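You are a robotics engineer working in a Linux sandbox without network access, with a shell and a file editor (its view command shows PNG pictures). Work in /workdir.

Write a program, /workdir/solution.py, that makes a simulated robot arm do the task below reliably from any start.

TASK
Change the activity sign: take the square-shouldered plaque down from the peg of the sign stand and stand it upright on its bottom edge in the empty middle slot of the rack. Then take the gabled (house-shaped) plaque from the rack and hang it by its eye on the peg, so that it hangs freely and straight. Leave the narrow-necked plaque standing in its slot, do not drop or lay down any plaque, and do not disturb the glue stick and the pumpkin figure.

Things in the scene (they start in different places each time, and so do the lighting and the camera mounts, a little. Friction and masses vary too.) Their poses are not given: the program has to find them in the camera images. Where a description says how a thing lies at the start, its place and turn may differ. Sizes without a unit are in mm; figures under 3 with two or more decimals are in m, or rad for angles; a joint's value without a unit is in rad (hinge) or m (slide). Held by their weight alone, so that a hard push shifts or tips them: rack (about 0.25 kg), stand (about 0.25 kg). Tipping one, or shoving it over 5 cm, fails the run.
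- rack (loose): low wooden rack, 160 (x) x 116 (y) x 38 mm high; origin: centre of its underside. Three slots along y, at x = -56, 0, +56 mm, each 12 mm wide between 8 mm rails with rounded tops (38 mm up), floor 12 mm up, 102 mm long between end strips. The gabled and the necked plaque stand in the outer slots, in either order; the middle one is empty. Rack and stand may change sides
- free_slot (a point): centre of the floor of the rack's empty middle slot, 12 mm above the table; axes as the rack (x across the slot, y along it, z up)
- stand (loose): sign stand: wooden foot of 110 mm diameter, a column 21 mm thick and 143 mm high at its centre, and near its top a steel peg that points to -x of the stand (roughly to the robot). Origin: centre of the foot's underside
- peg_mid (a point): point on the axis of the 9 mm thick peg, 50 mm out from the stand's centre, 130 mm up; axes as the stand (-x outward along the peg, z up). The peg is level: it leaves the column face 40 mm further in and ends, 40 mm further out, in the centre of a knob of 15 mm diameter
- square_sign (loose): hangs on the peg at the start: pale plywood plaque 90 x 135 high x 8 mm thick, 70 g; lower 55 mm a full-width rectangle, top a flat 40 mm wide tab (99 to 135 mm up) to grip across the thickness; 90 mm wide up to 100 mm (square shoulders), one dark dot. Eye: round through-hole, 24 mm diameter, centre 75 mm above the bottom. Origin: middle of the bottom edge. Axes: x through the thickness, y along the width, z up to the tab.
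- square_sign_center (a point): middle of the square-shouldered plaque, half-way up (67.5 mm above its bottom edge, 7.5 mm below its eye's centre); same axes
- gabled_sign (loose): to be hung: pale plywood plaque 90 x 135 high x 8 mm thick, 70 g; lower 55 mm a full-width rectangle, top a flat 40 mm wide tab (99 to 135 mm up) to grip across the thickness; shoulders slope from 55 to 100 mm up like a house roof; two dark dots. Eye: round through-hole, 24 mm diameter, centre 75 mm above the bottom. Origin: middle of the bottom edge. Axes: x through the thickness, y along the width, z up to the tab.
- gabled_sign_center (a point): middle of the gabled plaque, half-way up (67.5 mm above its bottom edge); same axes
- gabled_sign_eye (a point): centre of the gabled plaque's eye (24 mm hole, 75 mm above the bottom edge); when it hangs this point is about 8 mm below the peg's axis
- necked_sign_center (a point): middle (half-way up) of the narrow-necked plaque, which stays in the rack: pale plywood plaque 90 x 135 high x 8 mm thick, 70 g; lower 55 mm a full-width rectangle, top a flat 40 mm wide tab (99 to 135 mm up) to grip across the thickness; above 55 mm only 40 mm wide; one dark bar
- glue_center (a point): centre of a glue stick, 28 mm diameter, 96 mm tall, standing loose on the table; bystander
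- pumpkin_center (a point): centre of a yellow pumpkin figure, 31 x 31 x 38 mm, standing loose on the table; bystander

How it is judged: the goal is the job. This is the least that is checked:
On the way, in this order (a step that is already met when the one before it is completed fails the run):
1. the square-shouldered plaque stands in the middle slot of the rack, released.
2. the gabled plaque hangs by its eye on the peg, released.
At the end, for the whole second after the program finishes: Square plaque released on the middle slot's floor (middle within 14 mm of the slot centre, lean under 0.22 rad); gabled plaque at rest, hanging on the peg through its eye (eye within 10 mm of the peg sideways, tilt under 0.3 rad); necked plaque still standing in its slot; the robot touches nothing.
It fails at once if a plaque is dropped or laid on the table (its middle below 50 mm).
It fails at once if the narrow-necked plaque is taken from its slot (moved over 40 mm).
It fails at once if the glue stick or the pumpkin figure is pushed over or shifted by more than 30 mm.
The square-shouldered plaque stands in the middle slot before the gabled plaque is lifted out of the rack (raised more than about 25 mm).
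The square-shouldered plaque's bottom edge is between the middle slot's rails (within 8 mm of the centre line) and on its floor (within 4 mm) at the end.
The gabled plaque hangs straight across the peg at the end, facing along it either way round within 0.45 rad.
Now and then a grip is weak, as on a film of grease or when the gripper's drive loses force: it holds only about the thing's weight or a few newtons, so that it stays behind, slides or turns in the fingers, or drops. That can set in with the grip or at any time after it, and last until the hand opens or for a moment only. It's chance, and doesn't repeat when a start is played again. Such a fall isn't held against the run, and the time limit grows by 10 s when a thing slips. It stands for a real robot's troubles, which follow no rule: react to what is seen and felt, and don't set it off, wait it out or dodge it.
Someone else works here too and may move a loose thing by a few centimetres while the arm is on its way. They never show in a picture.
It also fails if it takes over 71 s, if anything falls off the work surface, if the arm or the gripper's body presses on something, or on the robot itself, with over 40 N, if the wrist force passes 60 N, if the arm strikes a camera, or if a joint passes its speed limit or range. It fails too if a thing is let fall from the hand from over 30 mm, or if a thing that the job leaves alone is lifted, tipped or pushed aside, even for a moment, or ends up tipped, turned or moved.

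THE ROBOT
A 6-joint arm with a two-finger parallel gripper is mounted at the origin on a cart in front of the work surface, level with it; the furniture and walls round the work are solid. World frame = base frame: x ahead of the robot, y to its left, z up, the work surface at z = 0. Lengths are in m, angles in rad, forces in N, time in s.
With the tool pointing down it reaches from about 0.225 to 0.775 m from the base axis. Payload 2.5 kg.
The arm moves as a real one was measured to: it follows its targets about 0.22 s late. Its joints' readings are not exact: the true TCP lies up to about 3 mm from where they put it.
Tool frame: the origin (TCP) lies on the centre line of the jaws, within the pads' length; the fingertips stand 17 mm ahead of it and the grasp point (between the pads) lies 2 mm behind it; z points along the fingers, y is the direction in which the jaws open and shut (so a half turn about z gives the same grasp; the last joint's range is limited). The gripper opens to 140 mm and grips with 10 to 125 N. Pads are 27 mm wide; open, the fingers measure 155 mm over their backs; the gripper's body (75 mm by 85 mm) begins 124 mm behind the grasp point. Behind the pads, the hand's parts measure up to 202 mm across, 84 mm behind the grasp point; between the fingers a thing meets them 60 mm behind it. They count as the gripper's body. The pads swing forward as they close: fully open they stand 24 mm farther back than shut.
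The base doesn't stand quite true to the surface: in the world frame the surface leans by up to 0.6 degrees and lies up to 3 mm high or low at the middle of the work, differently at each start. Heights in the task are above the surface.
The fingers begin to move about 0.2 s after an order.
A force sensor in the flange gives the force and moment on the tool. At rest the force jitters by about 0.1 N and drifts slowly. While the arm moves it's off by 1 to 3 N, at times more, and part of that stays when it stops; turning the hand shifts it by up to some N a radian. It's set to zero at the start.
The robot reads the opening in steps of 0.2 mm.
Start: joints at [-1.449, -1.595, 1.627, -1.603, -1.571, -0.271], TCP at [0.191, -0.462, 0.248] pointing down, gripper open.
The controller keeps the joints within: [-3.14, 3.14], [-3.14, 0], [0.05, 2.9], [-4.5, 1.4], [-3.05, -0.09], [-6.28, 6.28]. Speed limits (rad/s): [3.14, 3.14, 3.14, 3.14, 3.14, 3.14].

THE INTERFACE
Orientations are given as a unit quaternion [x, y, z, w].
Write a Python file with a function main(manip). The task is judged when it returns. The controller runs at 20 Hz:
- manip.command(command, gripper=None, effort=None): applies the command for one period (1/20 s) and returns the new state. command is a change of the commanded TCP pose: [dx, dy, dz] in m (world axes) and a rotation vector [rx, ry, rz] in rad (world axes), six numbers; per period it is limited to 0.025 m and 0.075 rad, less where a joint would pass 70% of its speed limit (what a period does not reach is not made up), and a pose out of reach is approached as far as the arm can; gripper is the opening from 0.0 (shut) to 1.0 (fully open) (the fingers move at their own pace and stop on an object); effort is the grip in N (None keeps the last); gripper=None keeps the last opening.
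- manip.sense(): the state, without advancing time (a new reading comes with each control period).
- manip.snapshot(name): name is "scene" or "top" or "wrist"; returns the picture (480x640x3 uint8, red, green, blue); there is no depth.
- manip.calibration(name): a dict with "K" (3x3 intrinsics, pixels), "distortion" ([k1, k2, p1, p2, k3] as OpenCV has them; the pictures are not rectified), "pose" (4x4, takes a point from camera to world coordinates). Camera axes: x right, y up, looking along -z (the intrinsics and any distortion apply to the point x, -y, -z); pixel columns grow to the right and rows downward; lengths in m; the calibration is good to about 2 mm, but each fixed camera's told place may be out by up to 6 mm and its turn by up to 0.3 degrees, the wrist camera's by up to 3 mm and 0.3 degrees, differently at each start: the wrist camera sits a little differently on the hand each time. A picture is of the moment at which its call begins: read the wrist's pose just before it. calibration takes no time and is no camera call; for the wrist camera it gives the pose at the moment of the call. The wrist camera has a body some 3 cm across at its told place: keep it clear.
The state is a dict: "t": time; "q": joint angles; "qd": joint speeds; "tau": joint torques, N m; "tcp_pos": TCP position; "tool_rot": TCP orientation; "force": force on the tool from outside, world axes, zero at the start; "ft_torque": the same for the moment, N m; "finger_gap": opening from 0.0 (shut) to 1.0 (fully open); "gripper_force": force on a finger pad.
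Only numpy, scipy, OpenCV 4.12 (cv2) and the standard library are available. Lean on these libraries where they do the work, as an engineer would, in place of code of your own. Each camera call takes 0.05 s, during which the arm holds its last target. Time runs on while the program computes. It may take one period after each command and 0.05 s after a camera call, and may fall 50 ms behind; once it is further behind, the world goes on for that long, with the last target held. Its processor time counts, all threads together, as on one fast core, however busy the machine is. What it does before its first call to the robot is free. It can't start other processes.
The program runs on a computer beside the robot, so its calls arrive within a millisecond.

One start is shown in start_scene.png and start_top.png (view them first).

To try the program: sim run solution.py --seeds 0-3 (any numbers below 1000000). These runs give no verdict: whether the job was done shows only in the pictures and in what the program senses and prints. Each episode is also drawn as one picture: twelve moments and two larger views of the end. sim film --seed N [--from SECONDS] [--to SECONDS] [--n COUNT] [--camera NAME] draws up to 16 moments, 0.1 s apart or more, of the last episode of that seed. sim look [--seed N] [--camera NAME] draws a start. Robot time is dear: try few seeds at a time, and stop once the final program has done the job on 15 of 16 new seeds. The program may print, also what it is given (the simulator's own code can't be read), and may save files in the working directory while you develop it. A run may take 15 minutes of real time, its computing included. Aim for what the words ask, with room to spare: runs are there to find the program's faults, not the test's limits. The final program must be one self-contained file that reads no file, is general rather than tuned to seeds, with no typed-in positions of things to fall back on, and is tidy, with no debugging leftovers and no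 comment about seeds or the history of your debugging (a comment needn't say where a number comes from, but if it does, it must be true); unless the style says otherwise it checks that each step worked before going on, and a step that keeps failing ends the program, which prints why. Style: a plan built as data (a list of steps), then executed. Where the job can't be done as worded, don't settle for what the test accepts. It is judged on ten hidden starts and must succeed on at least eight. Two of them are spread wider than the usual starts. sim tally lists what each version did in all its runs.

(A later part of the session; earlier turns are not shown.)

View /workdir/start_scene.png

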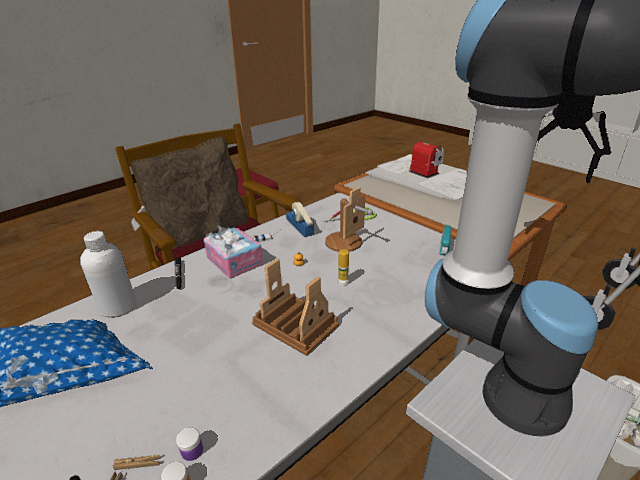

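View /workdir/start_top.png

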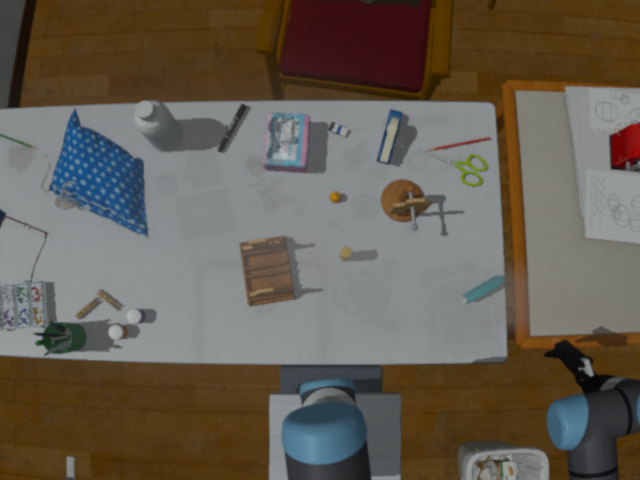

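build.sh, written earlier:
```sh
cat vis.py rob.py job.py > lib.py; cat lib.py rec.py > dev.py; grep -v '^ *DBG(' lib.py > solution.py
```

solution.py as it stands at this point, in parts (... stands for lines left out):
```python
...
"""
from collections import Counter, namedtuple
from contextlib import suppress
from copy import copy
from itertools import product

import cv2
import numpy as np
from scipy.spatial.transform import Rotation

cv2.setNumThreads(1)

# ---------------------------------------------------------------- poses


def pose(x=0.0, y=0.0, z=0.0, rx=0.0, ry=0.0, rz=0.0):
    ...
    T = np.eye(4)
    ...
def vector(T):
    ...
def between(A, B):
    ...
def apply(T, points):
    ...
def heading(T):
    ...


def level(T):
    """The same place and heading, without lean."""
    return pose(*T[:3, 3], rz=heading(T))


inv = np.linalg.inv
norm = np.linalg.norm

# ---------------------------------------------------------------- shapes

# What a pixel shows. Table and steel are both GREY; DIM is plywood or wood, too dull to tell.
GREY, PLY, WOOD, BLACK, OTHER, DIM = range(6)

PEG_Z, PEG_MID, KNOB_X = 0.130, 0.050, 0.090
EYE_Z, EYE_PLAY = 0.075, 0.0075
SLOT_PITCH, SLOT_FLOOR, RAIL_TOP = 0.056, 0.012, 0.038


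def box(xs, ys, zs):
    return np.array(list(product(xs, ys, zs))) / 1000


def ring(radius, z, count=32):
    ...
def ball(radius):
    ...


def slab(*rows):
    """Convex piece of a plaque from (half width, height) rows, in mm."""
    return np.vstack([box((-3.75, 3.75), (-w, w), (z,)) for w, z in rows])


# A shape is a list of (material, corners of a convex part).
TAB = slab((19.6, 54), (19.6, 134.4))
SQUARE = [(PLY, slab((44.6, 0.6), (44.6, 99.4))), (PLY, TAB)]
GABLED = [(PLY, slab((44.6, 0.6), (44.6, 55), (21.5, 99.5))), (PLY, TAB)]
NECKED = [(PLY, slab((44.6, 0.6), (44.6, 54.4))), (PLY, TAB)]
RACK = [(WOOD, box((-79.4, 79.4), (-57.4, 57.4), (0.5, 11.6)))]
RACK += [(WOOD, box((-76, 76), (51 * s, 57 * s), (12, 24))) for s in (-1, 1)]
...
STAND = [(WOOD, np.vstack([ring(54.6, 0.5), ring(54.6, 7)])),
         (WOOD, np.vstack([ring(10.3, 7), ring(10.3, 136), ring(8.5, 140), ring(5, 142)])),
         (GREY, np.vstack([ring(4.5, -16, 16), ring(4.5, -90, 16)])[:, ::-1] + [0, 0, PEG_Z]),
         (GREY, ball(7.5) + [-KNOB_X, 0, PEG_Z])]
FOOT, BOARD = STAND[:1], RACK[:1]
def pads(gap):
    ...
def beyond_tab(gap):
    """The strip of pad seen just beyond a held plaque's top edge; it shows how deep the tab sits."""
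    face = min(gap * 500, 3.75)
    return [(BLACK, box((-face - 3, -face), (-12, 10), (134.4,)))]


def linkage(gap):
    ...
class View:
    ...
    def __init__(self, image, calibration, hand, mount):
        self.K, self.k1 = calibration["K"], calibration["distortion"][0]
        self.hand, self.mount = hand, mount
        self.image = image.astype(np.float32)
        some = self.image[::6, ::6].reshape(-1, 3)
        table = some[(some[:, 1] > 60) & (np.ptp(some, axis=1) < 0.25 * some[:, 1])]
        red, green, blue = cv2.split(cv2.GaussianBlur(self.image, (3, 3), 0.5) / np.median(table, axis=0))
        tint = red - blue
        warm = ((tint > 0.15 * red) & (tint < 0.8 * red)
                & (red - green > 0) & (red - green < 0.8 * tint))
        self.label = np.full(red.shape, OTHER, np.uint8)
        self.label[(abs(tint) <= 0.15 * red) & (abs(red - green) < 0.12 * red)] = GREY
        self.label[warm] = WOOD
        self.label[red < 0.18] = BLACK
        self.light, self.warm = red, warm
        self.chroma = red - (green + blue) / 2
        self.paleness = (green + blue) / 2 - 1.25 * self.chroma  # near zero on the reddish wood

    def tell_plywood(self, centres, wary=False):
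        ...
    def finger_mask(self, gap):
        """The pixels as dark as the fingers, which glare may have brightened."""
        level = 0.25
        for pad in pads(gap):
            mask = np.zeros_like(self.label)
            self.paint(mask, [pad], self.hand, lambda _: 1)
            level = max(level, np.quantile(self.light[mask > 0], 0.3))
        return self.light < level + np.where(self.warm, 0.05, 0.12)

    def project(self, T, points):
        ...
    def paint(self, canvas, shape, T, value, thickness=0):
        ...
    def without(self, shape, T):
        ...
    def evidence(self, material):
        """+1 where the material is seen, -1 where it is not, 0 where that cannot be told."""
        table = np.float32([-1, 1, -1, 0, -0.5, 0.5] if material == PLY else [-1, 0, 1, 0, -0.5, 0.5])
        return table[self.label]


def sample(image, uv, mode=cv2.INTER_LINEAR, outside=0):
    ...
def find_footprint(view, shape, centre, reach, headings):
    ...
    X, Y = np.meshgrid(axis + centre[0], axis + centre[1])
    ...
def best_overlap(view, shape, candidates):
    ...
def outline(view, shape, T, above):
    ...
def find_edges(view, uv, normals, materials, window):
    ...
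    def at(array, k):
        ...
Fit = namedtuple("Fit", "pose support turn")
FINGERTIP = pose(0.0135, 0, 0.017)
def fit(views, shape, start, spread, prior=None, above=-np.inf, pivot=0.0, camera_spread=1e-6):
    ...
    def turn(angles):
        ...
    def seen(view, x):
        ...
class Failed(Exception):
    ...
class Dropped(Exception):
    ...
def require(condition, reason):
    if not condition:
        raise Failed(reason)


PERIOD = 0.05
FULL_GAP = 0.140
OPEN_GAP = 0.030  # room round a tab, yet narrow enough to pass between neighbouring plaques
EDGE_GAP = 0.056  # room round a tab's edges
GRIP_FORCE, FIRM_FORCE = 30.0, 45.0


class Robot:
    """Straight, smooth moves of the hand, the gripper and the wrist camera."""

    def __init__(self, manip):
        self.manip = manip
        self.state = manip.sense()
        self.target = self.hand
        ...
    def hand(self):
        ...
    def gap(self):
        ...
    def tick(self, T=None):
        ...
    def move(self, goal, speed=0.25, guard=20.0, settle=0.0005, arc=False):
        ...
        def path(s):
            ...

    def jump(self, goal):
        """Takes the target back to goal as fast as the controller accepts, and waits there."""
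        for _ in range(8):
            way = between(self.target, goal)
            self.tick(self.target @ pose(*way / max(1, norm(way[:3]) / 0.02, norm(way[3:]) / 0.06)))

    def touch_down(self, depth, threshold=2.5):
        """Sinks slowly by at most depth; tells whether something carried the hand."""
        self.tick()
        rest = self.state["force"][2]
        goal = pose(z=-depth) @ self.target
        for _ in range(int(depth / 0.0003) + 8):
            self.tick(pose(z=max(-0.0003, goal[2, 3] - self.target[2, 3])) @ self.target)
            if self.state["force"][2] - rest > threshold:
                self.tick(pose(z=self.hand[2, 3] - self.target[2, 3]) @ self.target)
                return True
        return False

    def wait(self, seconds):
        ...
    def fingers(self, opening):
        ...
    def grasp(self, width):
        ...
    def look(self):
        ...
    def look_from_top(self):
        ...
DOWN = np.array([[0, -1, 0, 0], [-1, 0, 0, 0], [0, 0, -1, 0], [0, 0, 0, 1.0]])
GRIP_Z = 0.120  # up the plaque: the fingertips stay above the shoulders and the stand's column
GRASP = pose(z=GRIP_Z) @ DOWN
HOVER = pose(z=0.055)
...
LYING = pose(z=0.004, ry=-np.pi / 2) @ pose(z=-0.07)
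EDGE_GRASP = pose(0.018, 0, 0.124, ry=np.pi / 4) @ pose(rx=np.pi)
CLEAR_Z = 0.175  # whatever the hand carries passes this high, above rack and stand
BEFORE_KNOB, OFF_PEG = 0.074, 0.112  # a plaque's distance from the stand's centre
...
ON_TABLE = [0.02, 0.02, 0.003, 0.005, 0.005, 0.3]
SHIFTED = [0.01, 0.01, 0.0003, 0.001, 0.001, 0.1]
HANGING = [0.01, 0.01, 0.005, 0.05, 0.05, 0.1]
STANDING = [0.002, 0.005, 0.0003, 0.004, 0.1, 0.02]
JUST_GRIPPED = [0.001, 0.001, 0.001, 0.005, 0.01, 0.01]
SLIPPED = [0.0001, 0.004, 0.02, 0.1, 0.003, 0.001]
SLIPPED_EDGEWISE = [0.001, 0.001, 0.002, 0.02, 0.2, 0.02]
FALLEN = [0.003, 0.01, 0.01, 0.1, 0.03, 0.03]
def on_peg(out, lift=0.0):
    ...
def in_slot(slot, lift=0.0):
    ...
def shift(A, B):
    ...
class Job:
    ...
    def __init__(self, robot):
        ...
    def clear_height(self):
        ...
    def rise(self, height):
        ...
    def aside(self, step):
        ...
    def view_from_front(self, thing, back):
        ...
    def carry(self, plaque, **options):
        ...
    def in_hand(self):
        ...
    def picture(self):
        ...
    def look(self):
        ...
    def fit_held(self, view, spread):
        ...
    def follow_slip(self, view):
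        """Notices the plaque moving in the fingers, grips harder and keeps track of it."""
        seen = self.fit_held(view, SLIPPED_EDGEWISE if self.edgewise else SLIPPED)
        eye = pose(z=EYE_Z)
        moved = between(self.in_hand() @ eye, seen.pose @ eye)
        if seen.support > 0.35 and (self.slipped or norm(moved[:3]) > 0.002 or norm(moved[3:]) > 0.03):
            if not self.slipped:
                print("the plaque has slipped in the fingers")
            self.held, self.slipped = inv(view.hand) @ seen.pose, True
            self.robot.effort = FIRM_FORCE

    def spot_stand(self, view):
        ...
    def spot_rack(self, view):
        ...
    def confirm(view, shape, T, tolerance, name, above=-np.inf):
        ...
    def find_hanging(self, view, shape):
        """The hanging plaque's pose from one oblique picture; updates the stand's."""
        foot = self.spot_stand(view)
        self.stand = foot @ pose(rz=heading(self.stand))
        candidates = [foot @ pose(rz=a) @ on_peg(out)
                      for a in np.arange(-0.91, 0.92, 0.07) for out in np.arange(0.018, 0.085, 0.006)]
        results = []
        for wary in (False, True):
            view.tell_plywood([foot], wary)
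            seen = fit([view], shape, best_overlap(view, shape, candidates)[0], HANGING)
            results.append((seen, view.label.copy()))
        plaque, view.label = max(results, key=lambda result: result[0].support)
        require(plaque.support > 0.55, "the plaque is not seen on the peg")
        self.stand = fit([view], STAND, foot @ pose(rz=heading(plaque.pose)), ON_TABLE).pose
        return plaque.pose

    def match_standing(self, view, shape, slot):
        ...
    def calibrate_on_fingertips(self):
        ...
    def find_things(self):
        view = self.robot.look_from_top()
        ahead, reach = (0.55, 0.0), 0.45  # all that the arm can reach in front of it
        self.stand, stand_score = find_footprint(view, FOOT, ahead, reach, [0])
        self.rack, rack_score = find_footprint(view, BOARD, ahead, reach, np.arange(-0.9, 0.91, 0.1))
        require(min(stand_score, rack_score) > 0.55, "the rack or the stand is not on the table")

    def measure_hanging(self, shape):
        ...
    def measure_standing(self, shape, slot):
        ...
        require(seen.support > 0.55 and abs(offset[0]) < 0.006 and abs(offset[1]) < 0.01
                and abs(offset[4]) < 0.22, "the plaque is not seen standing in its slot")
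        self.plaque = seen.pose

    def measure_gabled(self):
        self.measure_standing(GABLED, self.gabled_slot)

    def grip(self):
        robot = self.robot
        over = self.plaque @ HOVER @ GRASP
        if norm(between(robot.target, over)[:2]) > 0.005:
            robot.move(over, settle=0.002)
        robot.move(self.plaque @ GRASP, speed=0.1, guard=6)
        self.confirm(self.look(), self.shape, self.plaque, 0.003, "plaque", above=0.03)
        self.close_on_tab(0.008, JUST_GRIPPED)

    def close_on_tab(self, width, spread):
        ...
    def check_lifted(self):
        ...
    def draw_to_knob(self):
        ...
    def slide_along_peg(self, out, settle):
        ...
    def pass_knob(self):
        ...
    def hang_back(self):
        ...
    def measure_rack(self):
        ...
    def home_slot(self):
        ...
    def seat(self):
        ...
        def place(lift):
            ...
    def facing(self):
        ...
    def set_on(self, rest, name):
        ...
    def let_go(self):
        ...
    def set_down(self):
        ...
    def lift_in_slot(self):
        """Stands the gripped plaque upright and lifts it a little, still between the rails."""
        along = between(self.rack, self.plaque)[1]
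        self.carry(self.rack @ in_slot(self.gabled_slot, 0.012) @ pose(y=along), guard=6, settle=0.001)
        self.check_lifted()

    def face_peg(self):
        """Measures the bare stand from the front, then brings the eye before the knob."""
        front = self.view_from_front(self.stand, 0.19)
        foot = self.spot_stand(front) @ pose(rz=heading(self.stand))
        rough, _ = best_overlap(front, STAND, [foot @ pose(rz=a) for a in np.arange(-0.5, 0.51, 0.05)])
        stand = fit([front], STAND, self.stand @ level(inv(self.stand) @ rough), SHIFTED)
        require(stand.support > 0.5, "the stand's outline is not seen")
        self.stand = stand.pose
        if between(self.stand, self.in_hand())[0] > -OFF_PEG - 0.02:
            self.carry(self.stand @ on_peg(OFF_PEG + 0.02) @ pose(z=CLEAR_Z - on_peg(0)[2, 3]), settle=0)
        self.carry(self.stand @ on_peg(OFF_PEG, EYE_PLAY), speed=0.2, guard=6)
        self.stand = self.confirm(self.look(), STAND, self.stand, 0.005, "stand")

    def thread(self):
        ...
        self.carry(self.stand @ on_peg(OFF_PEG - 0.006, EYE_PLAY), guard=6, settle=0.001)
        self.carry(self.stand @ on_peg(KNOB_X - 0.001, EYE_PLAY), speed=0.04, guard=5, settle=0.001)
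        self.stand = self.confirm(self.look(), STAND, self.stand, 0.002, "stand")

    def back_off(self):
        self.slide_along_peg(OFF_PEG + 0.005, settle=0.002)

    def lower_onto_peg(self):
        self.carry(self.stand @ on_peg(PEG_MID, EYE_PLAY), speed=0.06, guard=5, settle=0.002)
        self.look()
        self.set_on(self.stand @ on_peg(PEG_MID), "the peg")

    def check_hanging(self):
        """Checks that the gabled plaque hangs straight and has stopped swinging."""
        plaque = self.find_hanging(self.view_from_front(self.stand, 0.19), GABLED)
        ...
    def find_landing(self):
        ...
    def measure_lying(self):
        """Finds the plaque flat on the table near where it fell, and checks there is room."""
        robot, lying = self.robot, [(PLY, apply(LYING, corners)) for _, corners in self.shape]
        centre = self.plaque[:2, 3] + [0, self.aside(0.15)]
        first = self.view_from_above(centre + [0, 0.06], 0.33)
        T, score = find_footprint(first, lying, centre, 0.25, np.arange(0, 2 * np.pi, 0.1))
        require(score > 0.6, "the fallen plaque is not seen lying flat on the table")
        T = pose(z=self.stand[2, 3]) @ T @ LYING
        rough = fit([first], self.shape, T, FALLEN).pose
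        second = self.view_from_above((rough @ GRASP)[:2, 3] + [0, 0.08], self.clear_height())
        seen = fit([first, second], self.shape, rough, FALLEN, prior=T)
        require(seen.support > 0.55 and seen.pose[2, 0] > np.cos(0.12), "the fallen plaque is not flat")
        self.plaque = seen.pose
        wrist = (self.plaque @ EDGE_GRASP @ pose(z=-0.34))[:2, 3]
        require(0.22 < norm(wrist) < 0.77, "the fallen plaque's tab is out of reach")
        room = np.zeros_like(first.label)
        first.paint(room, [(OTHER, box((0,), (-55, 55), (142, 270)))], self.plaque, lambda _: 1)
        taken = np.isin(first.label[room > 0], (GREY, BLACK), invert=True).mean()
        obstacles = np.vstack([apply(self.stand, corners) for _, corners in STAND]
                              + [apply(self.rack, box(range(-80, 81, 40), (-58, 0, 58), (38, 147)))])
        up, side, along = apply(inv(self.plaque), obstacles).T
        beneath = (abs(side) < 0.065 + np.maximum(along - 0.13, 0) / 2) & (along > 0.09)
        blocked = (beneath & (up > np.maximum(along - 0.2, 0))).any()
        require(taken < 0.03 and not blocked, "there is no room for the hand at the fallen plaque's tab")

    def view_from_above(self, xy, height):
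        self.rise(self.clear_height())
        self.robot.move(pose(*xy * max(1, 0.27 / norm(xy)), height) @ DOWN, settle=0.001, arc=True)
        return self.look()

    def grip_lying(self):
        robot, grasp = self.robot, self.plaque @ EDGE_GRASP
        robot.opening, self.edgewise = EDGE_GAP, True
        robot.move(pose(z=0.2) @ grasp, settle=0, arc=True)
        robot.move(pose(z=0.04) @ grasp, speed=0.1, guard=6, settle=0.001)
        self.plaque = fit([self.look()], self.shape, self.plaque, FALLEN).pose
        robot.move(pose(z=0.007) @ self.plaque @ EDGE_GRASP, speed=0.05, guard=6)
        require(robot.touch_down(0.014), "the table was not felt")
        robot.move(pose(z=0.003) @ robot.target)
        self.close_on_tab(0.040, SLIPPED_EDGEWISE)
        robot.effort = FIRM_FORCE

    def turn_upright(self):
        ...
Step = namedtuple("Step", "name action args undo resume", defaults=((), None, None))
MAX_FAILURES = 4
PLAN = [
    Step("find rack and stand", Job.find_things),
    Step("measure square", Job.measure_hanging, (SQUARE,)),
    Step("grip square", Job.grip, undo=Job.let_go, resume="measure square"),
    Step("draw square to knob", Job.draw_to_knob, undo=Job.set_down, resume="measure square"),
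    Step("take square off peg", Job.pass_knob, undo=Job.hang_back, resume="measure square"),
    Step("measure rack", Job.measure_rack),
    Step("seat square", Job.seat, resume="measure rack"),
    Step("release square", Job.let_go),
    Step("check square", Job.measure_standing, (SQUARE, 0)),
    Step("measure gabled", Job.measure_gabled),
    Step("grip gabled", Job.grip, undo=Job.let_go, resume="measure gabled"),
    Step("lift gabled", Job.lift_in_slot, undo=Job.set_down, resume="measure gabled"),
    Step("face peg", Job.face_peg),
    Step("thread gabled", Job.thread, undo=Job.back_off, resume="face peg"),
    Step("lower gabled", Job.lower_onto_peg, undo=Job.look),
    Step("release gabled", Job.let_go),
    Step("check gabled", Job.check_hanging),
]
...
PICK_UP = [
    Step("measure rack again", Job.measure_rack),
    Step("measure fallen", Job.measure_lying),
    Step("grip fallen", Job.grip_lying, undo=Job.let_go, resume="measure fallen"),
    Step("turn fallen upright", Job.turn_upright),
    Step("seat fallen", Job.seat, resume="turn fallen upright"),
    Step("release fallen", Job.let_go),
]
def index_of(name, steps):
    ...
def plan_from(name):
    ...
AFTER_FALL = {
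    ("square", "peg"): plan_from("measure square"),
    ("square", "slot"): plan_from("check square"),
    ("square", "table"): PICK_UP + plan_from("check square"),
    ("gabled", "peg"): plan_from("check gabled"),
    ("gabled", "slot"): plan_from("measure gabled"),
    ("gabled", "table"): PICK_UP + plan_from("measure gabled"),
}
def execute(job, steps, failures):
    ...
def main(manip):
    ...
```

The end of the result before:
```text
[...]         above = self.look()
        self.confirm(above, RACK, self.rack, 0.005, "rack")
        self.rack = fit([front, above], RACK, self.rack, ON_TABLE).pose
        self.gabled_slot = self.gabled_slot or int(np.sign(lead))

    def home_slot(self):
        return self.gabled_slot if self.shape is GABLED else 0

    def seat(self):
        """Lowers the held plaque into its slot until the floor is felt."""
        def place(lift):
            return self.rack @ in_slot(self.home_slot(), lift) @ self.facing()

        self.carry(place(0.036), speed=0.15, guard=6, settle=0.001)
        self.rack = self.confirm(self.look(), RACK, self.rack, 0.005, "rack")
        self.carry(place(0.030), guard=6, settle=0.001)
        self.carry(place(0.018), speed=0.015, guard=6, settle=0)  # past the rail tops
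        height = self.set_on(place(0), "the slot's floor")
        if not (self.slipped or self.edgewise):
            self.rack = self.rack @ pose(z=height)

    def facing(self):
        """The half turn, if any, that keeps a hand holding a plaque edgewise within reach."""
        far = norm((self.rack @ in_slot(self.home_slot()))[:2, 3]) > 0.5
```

```bash
cd /workdir; python3 - <<'E'
def rep(a,b):
    global s
    assert a in s,a
    s=s.replace(a,b)
s=open('vis.py').read()
rep("SLOT_PITCH, SLOT_FLOOR, RAIL_TOP = 0.056, 0.012, 0.038","SLOT_PITCH, SLOT_FLOOR = 0.056, 0.012")
rep("EYE_Z, EYE_PLAY = 0.075, 0.0075","EYE_Z, EYE_PLAY = 0.075, 0.0075  # the play is the eye's radius less the peg's")
rep("# A shape is a list of (material, corners of a convex part).","# A shape is a list of (material, corners of a convex part). box(), ring(), ball() and slab() take\n# millimetres; sizes are a little under the true ones, as rounded edges make the outlines look.")
rep("The strip of pad seen just beyond a held plaque's top edge; it shows how deep the tab sits.","The strip of pad seen beyond a held plaque's top edge; it shows how deep the tab sits.")
rep("        red, green, blue = cv2.split(cv2.GaussianBlur(self.image, (3, 3), 0.5) / np.median(table, axis=0))","        balanced = cv2.GaussianBlur(self.image, (3, 3), 0.5) / np.median(table, axis=0)\n        red, green, blue = cv2.split(balanced)")
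rep("""        table = np.float32([-1, 1, -1, 0, -0.5, 0.5] if material == PLY else [-1, 0, 1, 0, -0.5, 0.5])
        return table[self.label]""","""        votes = np.zeros(6, np.float32)
        votes[[GREY, WOOD, OTHER, DIM]] = -1, -1, -0.5, 0.5
        votes[material] = 1
        return votes[self.label]""")
rep("level = 0.25","black = 0.25");rep("level = max(level,","black = max(black,");rep("self.light < level +","self.light < black +")
rep("inv = np.linalg.inv\nnorm = np.linalg.norm\n\n","");rep("import numpy as np\n","import numpy as np\nfrom numpy.linalg import inv, norm\n")
open('vis.py','w').write(s)
s=open('rob.py').read()
rep("Straight, smooth moves of the hand, the gripper and the wrist camera.","Smooth, force-guarded moves of the hand; the gripper; the cameras.")
rep("def touch_down(self, depth, threshold=2.5):","def touch_down(self, depth):");rep("- rest > threshold:","- rest > TOUCH_FORCE:");rep("GRIP_FORCE, FIRM_FORCE = 30.0, 45.0","GRIP_FORCE, FIRM_FORCE, TOUCH_FORCE = 30.0, 45.0, 2.5")
open('rob.py','w').write(s)
s=open('job.py').read()
rep("        if seen.support > 0.35 and (self.slipped or norm(moved[:3]) > 0.002 or norm(moved[3:]) > 0.03):","        slipped = self.slipped or norm(moved[:3]) > 0.002 or norm(moved[3:]) > 0.03\n        if slipped and seen.support > 0.35:")
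rep("""                      for a in np.arange(-0.91, 0.92, 0.07) for out in""","""                      for a in np.arange(-0.91, 0.92, 0.07)
                      for out in""")
rep("""        self.rack, rack_score = find_footprint(view, BOARD, ahead, reach, np.arange(-0.9, 0.91, 0.1))""","""        self.rack, rack_score = find_footprint(view, BOARD, ahead, reach,
                                               np.arange(-0.9, 0.91, 0.1))""")
rep("""        self.carry(self.rack @ in_slot(self.gabled_slot, 0.012) @ pose(y=along), guard=6, settle=0.001)""","""        lifted = self.rack @ in_slot(self.gabled_slot, 0.012) @ pose(y=along)
        self.carry(lifted, guard=6, settle=0.001)""")
rep("""        rough, _ = best_overlap(front, STAND, [foot @ pose(rz=a) for a in np.arange(-0.5, 0.51, 0.05)])""","""        turns = [foot @ pose(rz=a) for a in np.arange(-0.5, 0.51, 0.05)]
        rough, _ = best_overlap(front, STAND, turns)""")
rep("""            self.carry(self.stand @ on_peg(OFF_PEG + 0.02) @ pose(z=CLEAR_Z - on_peg(0)[2, 3]), settle=0)""","""            self.carry(self.stand @ pose(-OFF_PEG - 0.02, 0, CLEAR_Z), settle=0)""")
rep("robot, lying = self.robot, [(PLY","lying = [(PLY")
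rep("""np.cos(0.12), "the fallen plaque is not flat")""","""np.cos(0.12),
                "the fallen plaque is not flat")""")
rep("""        obstacles = np.vstack([apply(self.stand, corners) for _, corners in STAND]
                              + [apply(self.rack, box(range(-80, 81, 40), (-58, 0, 58), (38, 147)))])""","""        rack = apply(self.rack, box(range(-80, 81, 40), (-58, 0, 58), (38, 147)))
        obstacles = np.vstack([rack] + [apply(self.stand, corners) for _, corners in STAND])""")
rep("""not blocked, "there is no room for the hand at the fallen plaque's tab")""","""not blocked, "there is no room at the fallen plaque's tab")""")
rep("""    def grip(self):
""",'''    def grip(self):
        """Straddles the measured plaque's tab, checks it is still there, and grips it."""
''')
rep("""    def grip_lying(self):
""",'''    def grip_lying(self):
        """Feels for the table with the fingers astride the tab, then grips the tab's edges."""
''')
rep("""    def lower_onto_peg(self):
""",'''    def lower_onto_peg(self):
        """Carries the eye to the middle of the peg and lowers it until the peg is felt."""
''')
open('job.py','w').write(s)
E
sh build.sh; awk 'length>100{print FNR": "length}' solution.py; python3 -m pyflakes solution.py; grep -c DBG solution.py; sim run solution.py --seeds 200-207
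```

```text
0
seed 200: ran (34.07 s, 0.12 s of it while the program computed)
  peaks (forces smoothed over 0.04 s; joint_speed as a share of its limit): {'wrist_N': 6.85, 'joint_speed': 0.33}
  printed:
    the plaque has slipped in the fingers
    the sign is changed
seed 201: ran (41.29 s, 0.24 s of it while the program computed)
  peaks (forces smoothed over 0.04 s; joint_speed as a share of its limit): {'wrist_N': 6.1, 'joint_speed': 0.33}
  printed:
    measure square: the plaque is not seen on the peg
    the plaque has slipped in the fingers
    draw square to knob: the grip does not hold
    the sign is changed
seed 202: ran (32.97 s, 0.12 s of it while the program computed)
  peaks (forces smoothed over 0.04 s; joint_speed as a share of its limit): {'wrist_N': 7.25, 'joint_speed': 0.38}
  printed:
    the sign is changed
seed 203: ran (37.93 s, 0.12 s of it while the program computed)
  peaks (forces smoothed over 0.04 s; joint_speed as a share of its limit): {'wrist_N': 6.1, 'joint_speed': 0.35}
  printed:
    the plaque has slipped in the fingers
    lift gabled: the grip does not hold
    the sign is changed
seed 204: ran (34.42 s, 0.12 s of it while the program computed)
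  peaks (forces smoothed over 0.04 s; joint_speed as a share of its limit): {'wrist_N': 5.11, 'joint_speed': 0.34}
  printed:
    the sign is changed
seed 205: ran (34.12 s, 0.12 s of it while the program computed)
  peaks (forces smoothed over 0.04 s; joint_speed as a share of its limit): {'wrist_N': 2.27, 'joint_speed': 0.32}
  printed:
    the sign is changed
seed 206: ran (34.13 s, 0.12 s of it while the program computed)
  peaks (forces smoothed over 0.04 s; joint_speed as a share of its limit): {'wrist_N': 6.97, 'joint_speed': 0.38}
  printed:
    the sign is changed
seed 207: ran (32.32 s, 0.12 s of it while the program computed)
  peaks (forces smoothed over 0.04 s; joint_speed as a share of its limit): {'wrist_N': 6.24, 'joint_speed': 0.32}
  printed:
    the sign is changed
seed 200 drawn, picture: /workdir/pics/film_39_200.png
seed 201 drawn, picture: /workdir/pics/film_39_201.png
seed 202 drawn, picture: /workdir/pics/film_39_202.png
seed 203 drawn, picture: /workdir/pics/film_39_203.png
seed 204 drawn, picture: /workdir/pics/film_39_204.png
seed 205 drawn, picture: /workdir/pics/film_39_205.png
seed 206 drawn, picture: /workdir/pics/film_39_206.png
seed 207 drawn, picture: /workdir/pics/film_39_207.png
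8 run
```

```bash
cd /workdir; cat > ends.py <<'E'
import cv2,numpy as np,sys,glob
o=[]
for s in sys.argv[1:]:
    f=sorted(glob.glob(f'pics/film_*_{s}.png'),key=lambda p:int(p.split('_')[1]))[-1];I=cv2.imread(f)
    a=I[775:1005,40:270];b=cv2.resize(I[810:980,760:1060],(406,230),interpolation=2)
    o.append(cv2.putText(np.hstack([a,b]),s,(5,20),0,.7,(0,0,255),2))
while len(o)%3:o.append(o[0]*0)
cv2.imwrite('m.png',np.vstack([np.hstack(o[i:i+3]) for i in range(0,len(o),3)]))
E
python3 ends.py 200 201 202 203 204 205 206 207; sim film --seed 201 --from 0 --to 7.5 --n 12 --camera top
```

View /workdir/m.png

```bash
cd /workdir; sim run solution.py --seeds 208-215
```

```text
picture: /workdir/pics/part_3_201.png
```

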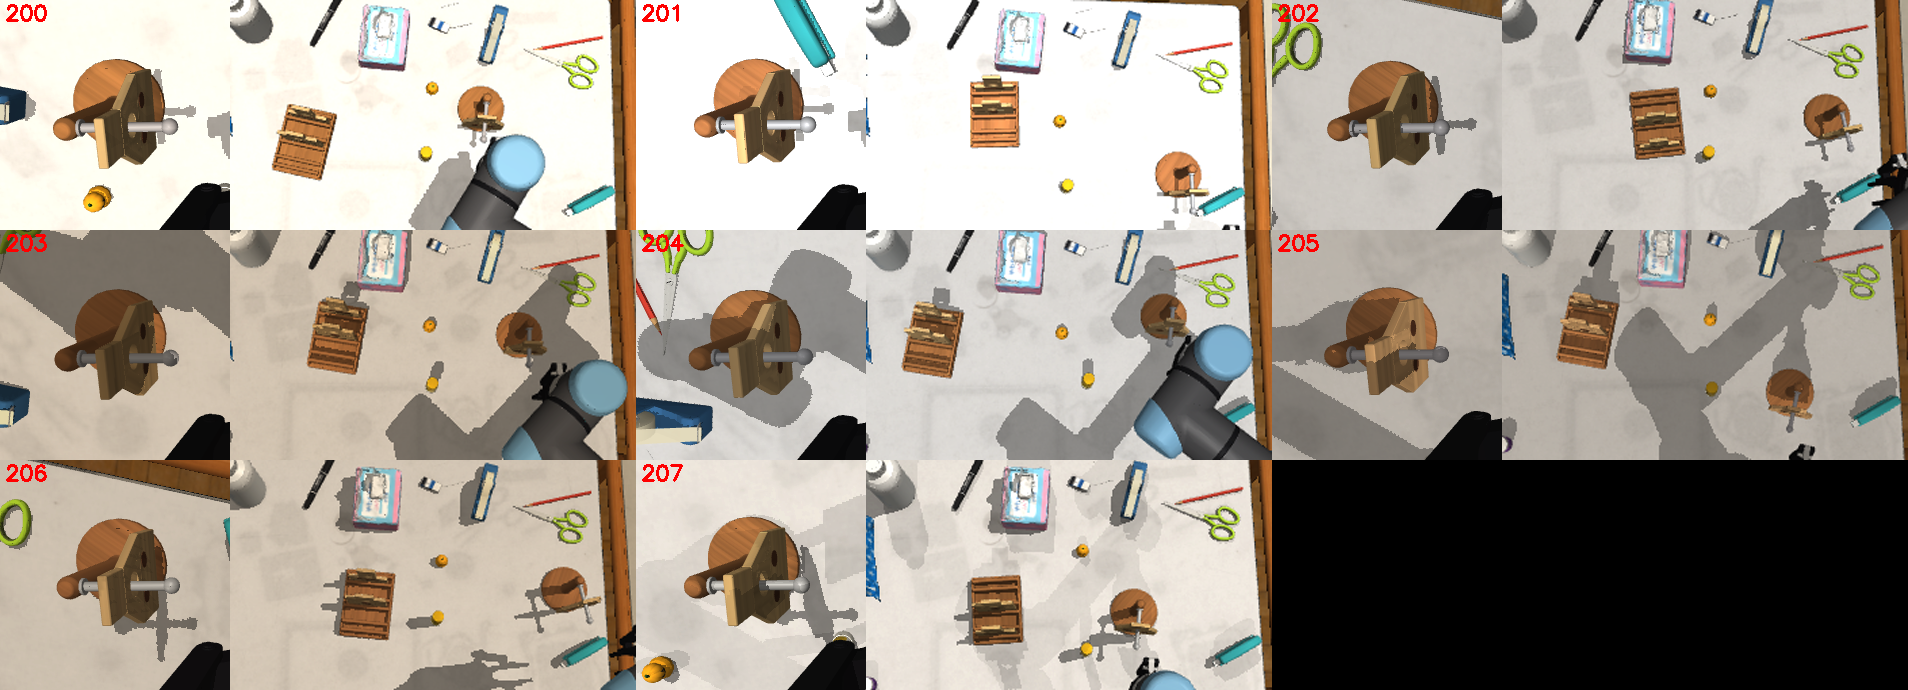

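```text
seed 208: ran (33.97 s, 0.12 s of it while the program computed)
  peaks (forces smoothed over 0.04 s; joint_speed as a share of its limit): {'wrist_N': 5.66, 'joint_speed': 0.33}
  printed:
    the sign is changed
seed 209: ran (39.89 s, 0.19 s of it while the program computed)
  peaks (forces smoothed over 0.04 s; joint_speed as a share of its limit): {'wrist_N': 5.84, 'joint_speed': 0.3}
  printed:
    the plaque has slipped in the fingers
    draw square to knob: the grip does not hold
    the sign is changed
seed 210: ran (35.12 s, 0.12 s of it while the program computed)
  peaks (forces smoothed over 0.04 s; joint_speed as a share of its limit): {'wrist_N': 5.07, 'joint_speed': 0.33}
  printed:
    the plaque has slipped in the fingers
    the plaque has slipped in the fingers
    the sign is changed
seed 211: ran (32.87 s, 0.12 s of it while the program computed)
  peaks (forces smoothed over 0.04 s; joint_speed as a share of its limit): {'wrist_N': 6.29, 'joint_speed': 0.33}
  printed:
    the sign is changed
seed 212: ran (34.98 s, 0.12 s of it while the program computed)
  peaks (forces smoothed over 0.04 s; joint_speed as a share of its limit): {'wrist_N': 6.63, 'joint_speed': 0.31}
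  printed:
    the sign is changed
seed 213: ran (35.68 s, 0.12 s of it while the program computed)
  peaks (forces smoothed over 0.04 s; joint_speed as a share of its limit): {'wrist_N': 6.06, 'joint_speed': 0.29}
  printed:
    the plaque has slipped in the fingers
    the sign is changed
seed 214: ran (31.67 s, 0.12 s of it while the program computed)
  peaks (forces smoothed over 0.04 s; joint_speed as a share of its limit): {'wrist_N': 8.53, 'joint_speed': 0.34}
  printed:
    the sign is changed
seed 215: ran (33.27 s, 0.12 s of it while the program computed)
  peaks (forces smoothed over 0.04 s; joint_speed as a share of its limit): {'wrist_N': 7.36, 'joint_speed': 0.34}
  printed:
    the sign is changed
seed 208 drawn, picture: /workdir/pics/film_47_208.png
seed 209 drawn, picture: /workdir/pics/film_47_209.png
seed 210 drawn, picture: /workdir/pics/film_47_210.png
seed 211 drawn, picture: /workdir/pics/film_47_211.png
seed 212 drawn, picture: /workdir/pics/film_47_212.png
seed 213 drawn, picture: /workdir/pics/film_47_213.png
seed 214 drawn, picture: /workdir/pics/film_47_214.png
seed 215 drawn, picture: /workdir/pics/film_47_215.png
8 run
```

```bash
cd /workdir; python3 ends.py 208 209 210 211 212 213 214 215; sim film --seed 201 --from 0.8 --to 5.2 --n 12 --camera wrist; sim tally
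```

View /workdir/m.png

View /workdir/pics/part_4_201.png

```text
picture: /workdir/pics/part_4_201.png
version 1, p0.py: 1 runs, on seeds 0; peak wrist force 0 N, highest fall 0 mm, largest shift of a thing to be left alone 0 mm
version 2, p1.py: 2 runs, on seeds 0-1; peak wrist force 1 N, highest fall 0 mm, largest shift of a thing to be left alone 0 mm
version 3, dev.py: 3 runs, on seeds 0-2; peak wrist force 8 N, highest fall 0 mm, largest shift of a thing to be left alone 0 mm
version 4, dev.py: 8 runs, on seeds 3-10; peak wrist force 8 N, highest fall 1 mm, largest shift of a thing to be left alone 0 mm
version 5, dev.py: 8 runs, on seeds 8-15; peak wrist force 8 N, highest fall 0 mm, largest shift of a thing to be left alone 0 mm
version 6, f1.py: 2 runs, on seeds 13-14; peak wrist force 13 N, highest fall 152 mm, largest shift of a thing to be left alone 0 mm
version 7, f2.py: 1 runs, on seeds 16; peak wrist force 8 N, highest fall 0 mm, largest shift of a thing to be left alone 0 mm
version 8, f3.py: 1 runs, on seeds 17; peak wrist force 10 N, highest fall 4 mm, largest shift of a thing to be left alone 0 mm
version 9, f4.py: 2 runs, on seeds 18-19; peak wrist force 68 N, highest fall 133 mm, largest shift of a thing to be left alone 0 mm
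version 10, f3.py: 1 runs, on seeds 17; peak wrist force 6 N, highest fall 3 mm, largest shift of a thing to be left alone 0 mm
version 11, f4.py: 2 runs, on seeds 18-19; peak wrist force 7 N, highest fall 125 mm, largest shift of a thing to be left alone 166 mm
version 12, solution.py as it stands: 16 runs, on seeds 200-215; peak wrist force 8 N, highest fall 0 mm, largest shift of a thing to be left alone 0 mm
```

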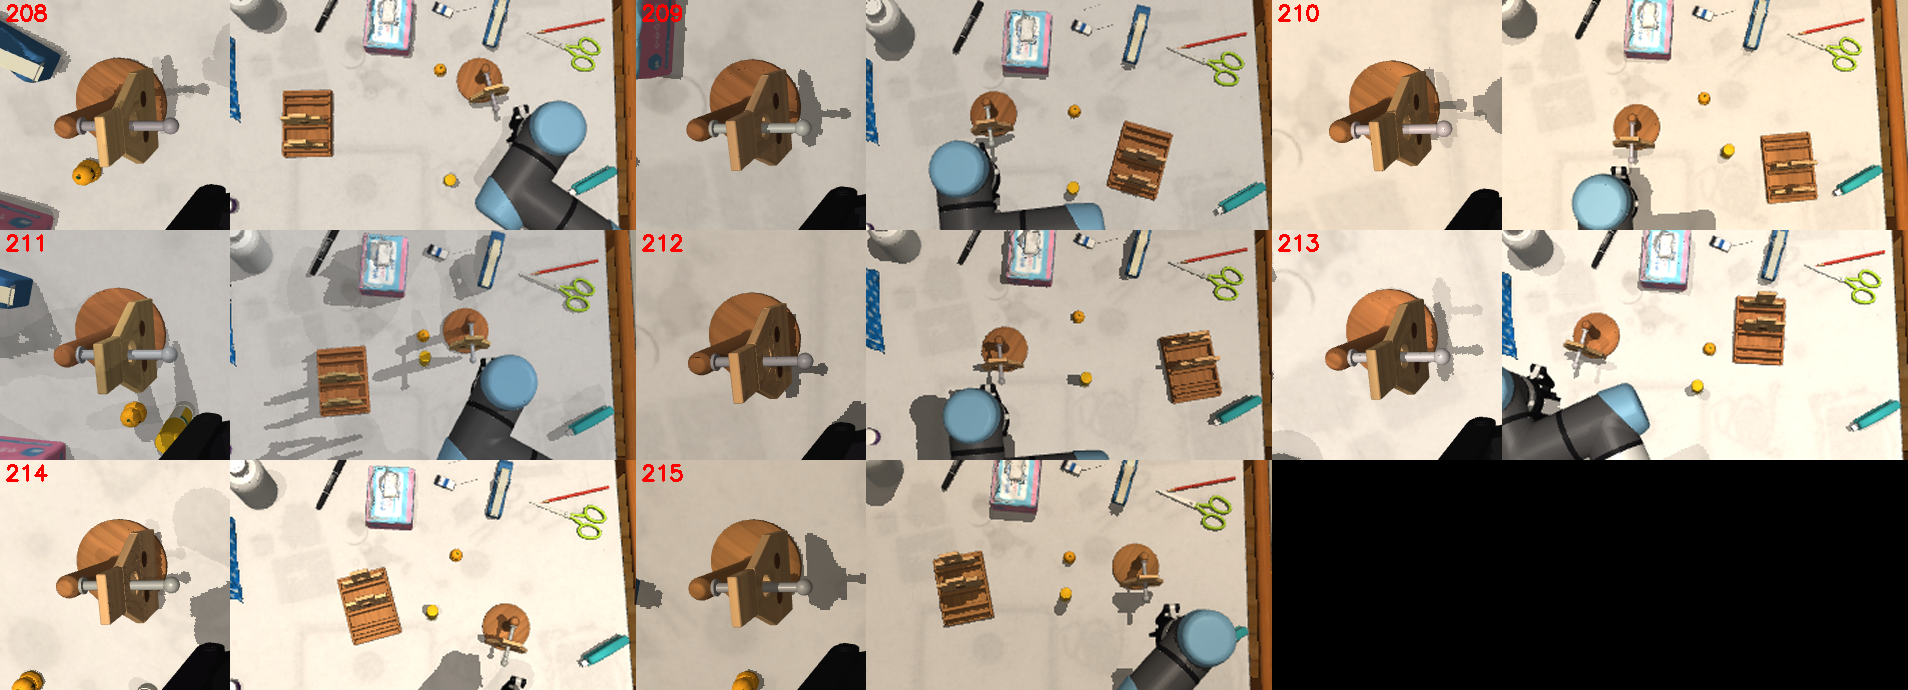

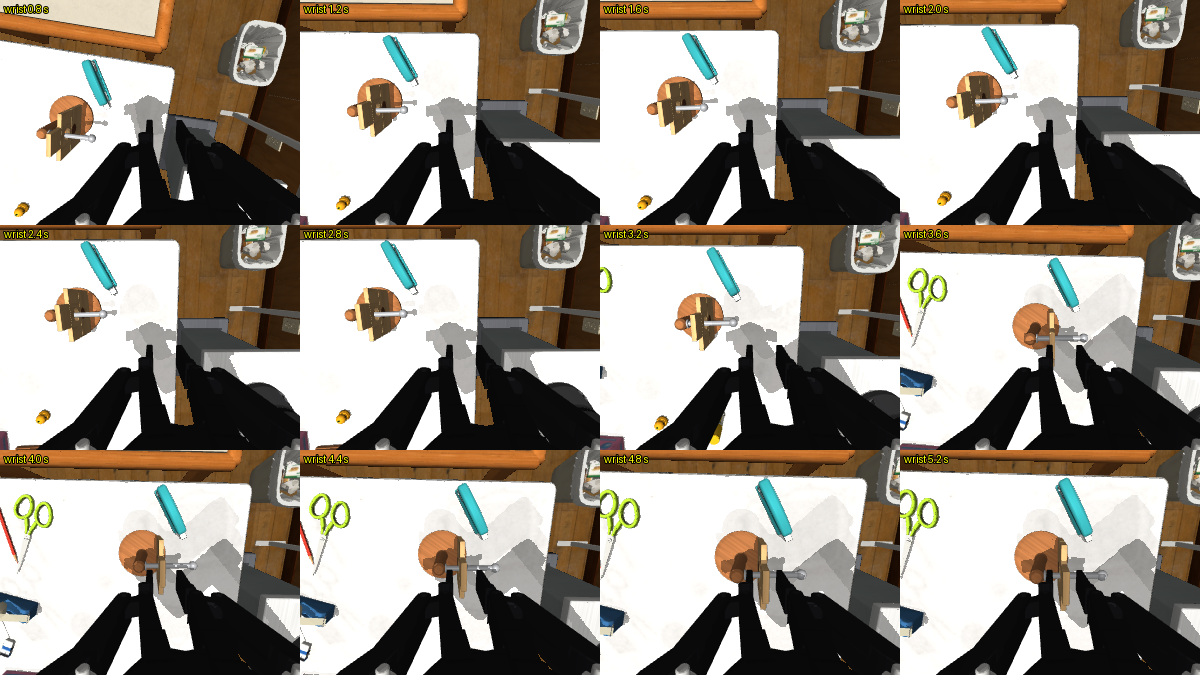

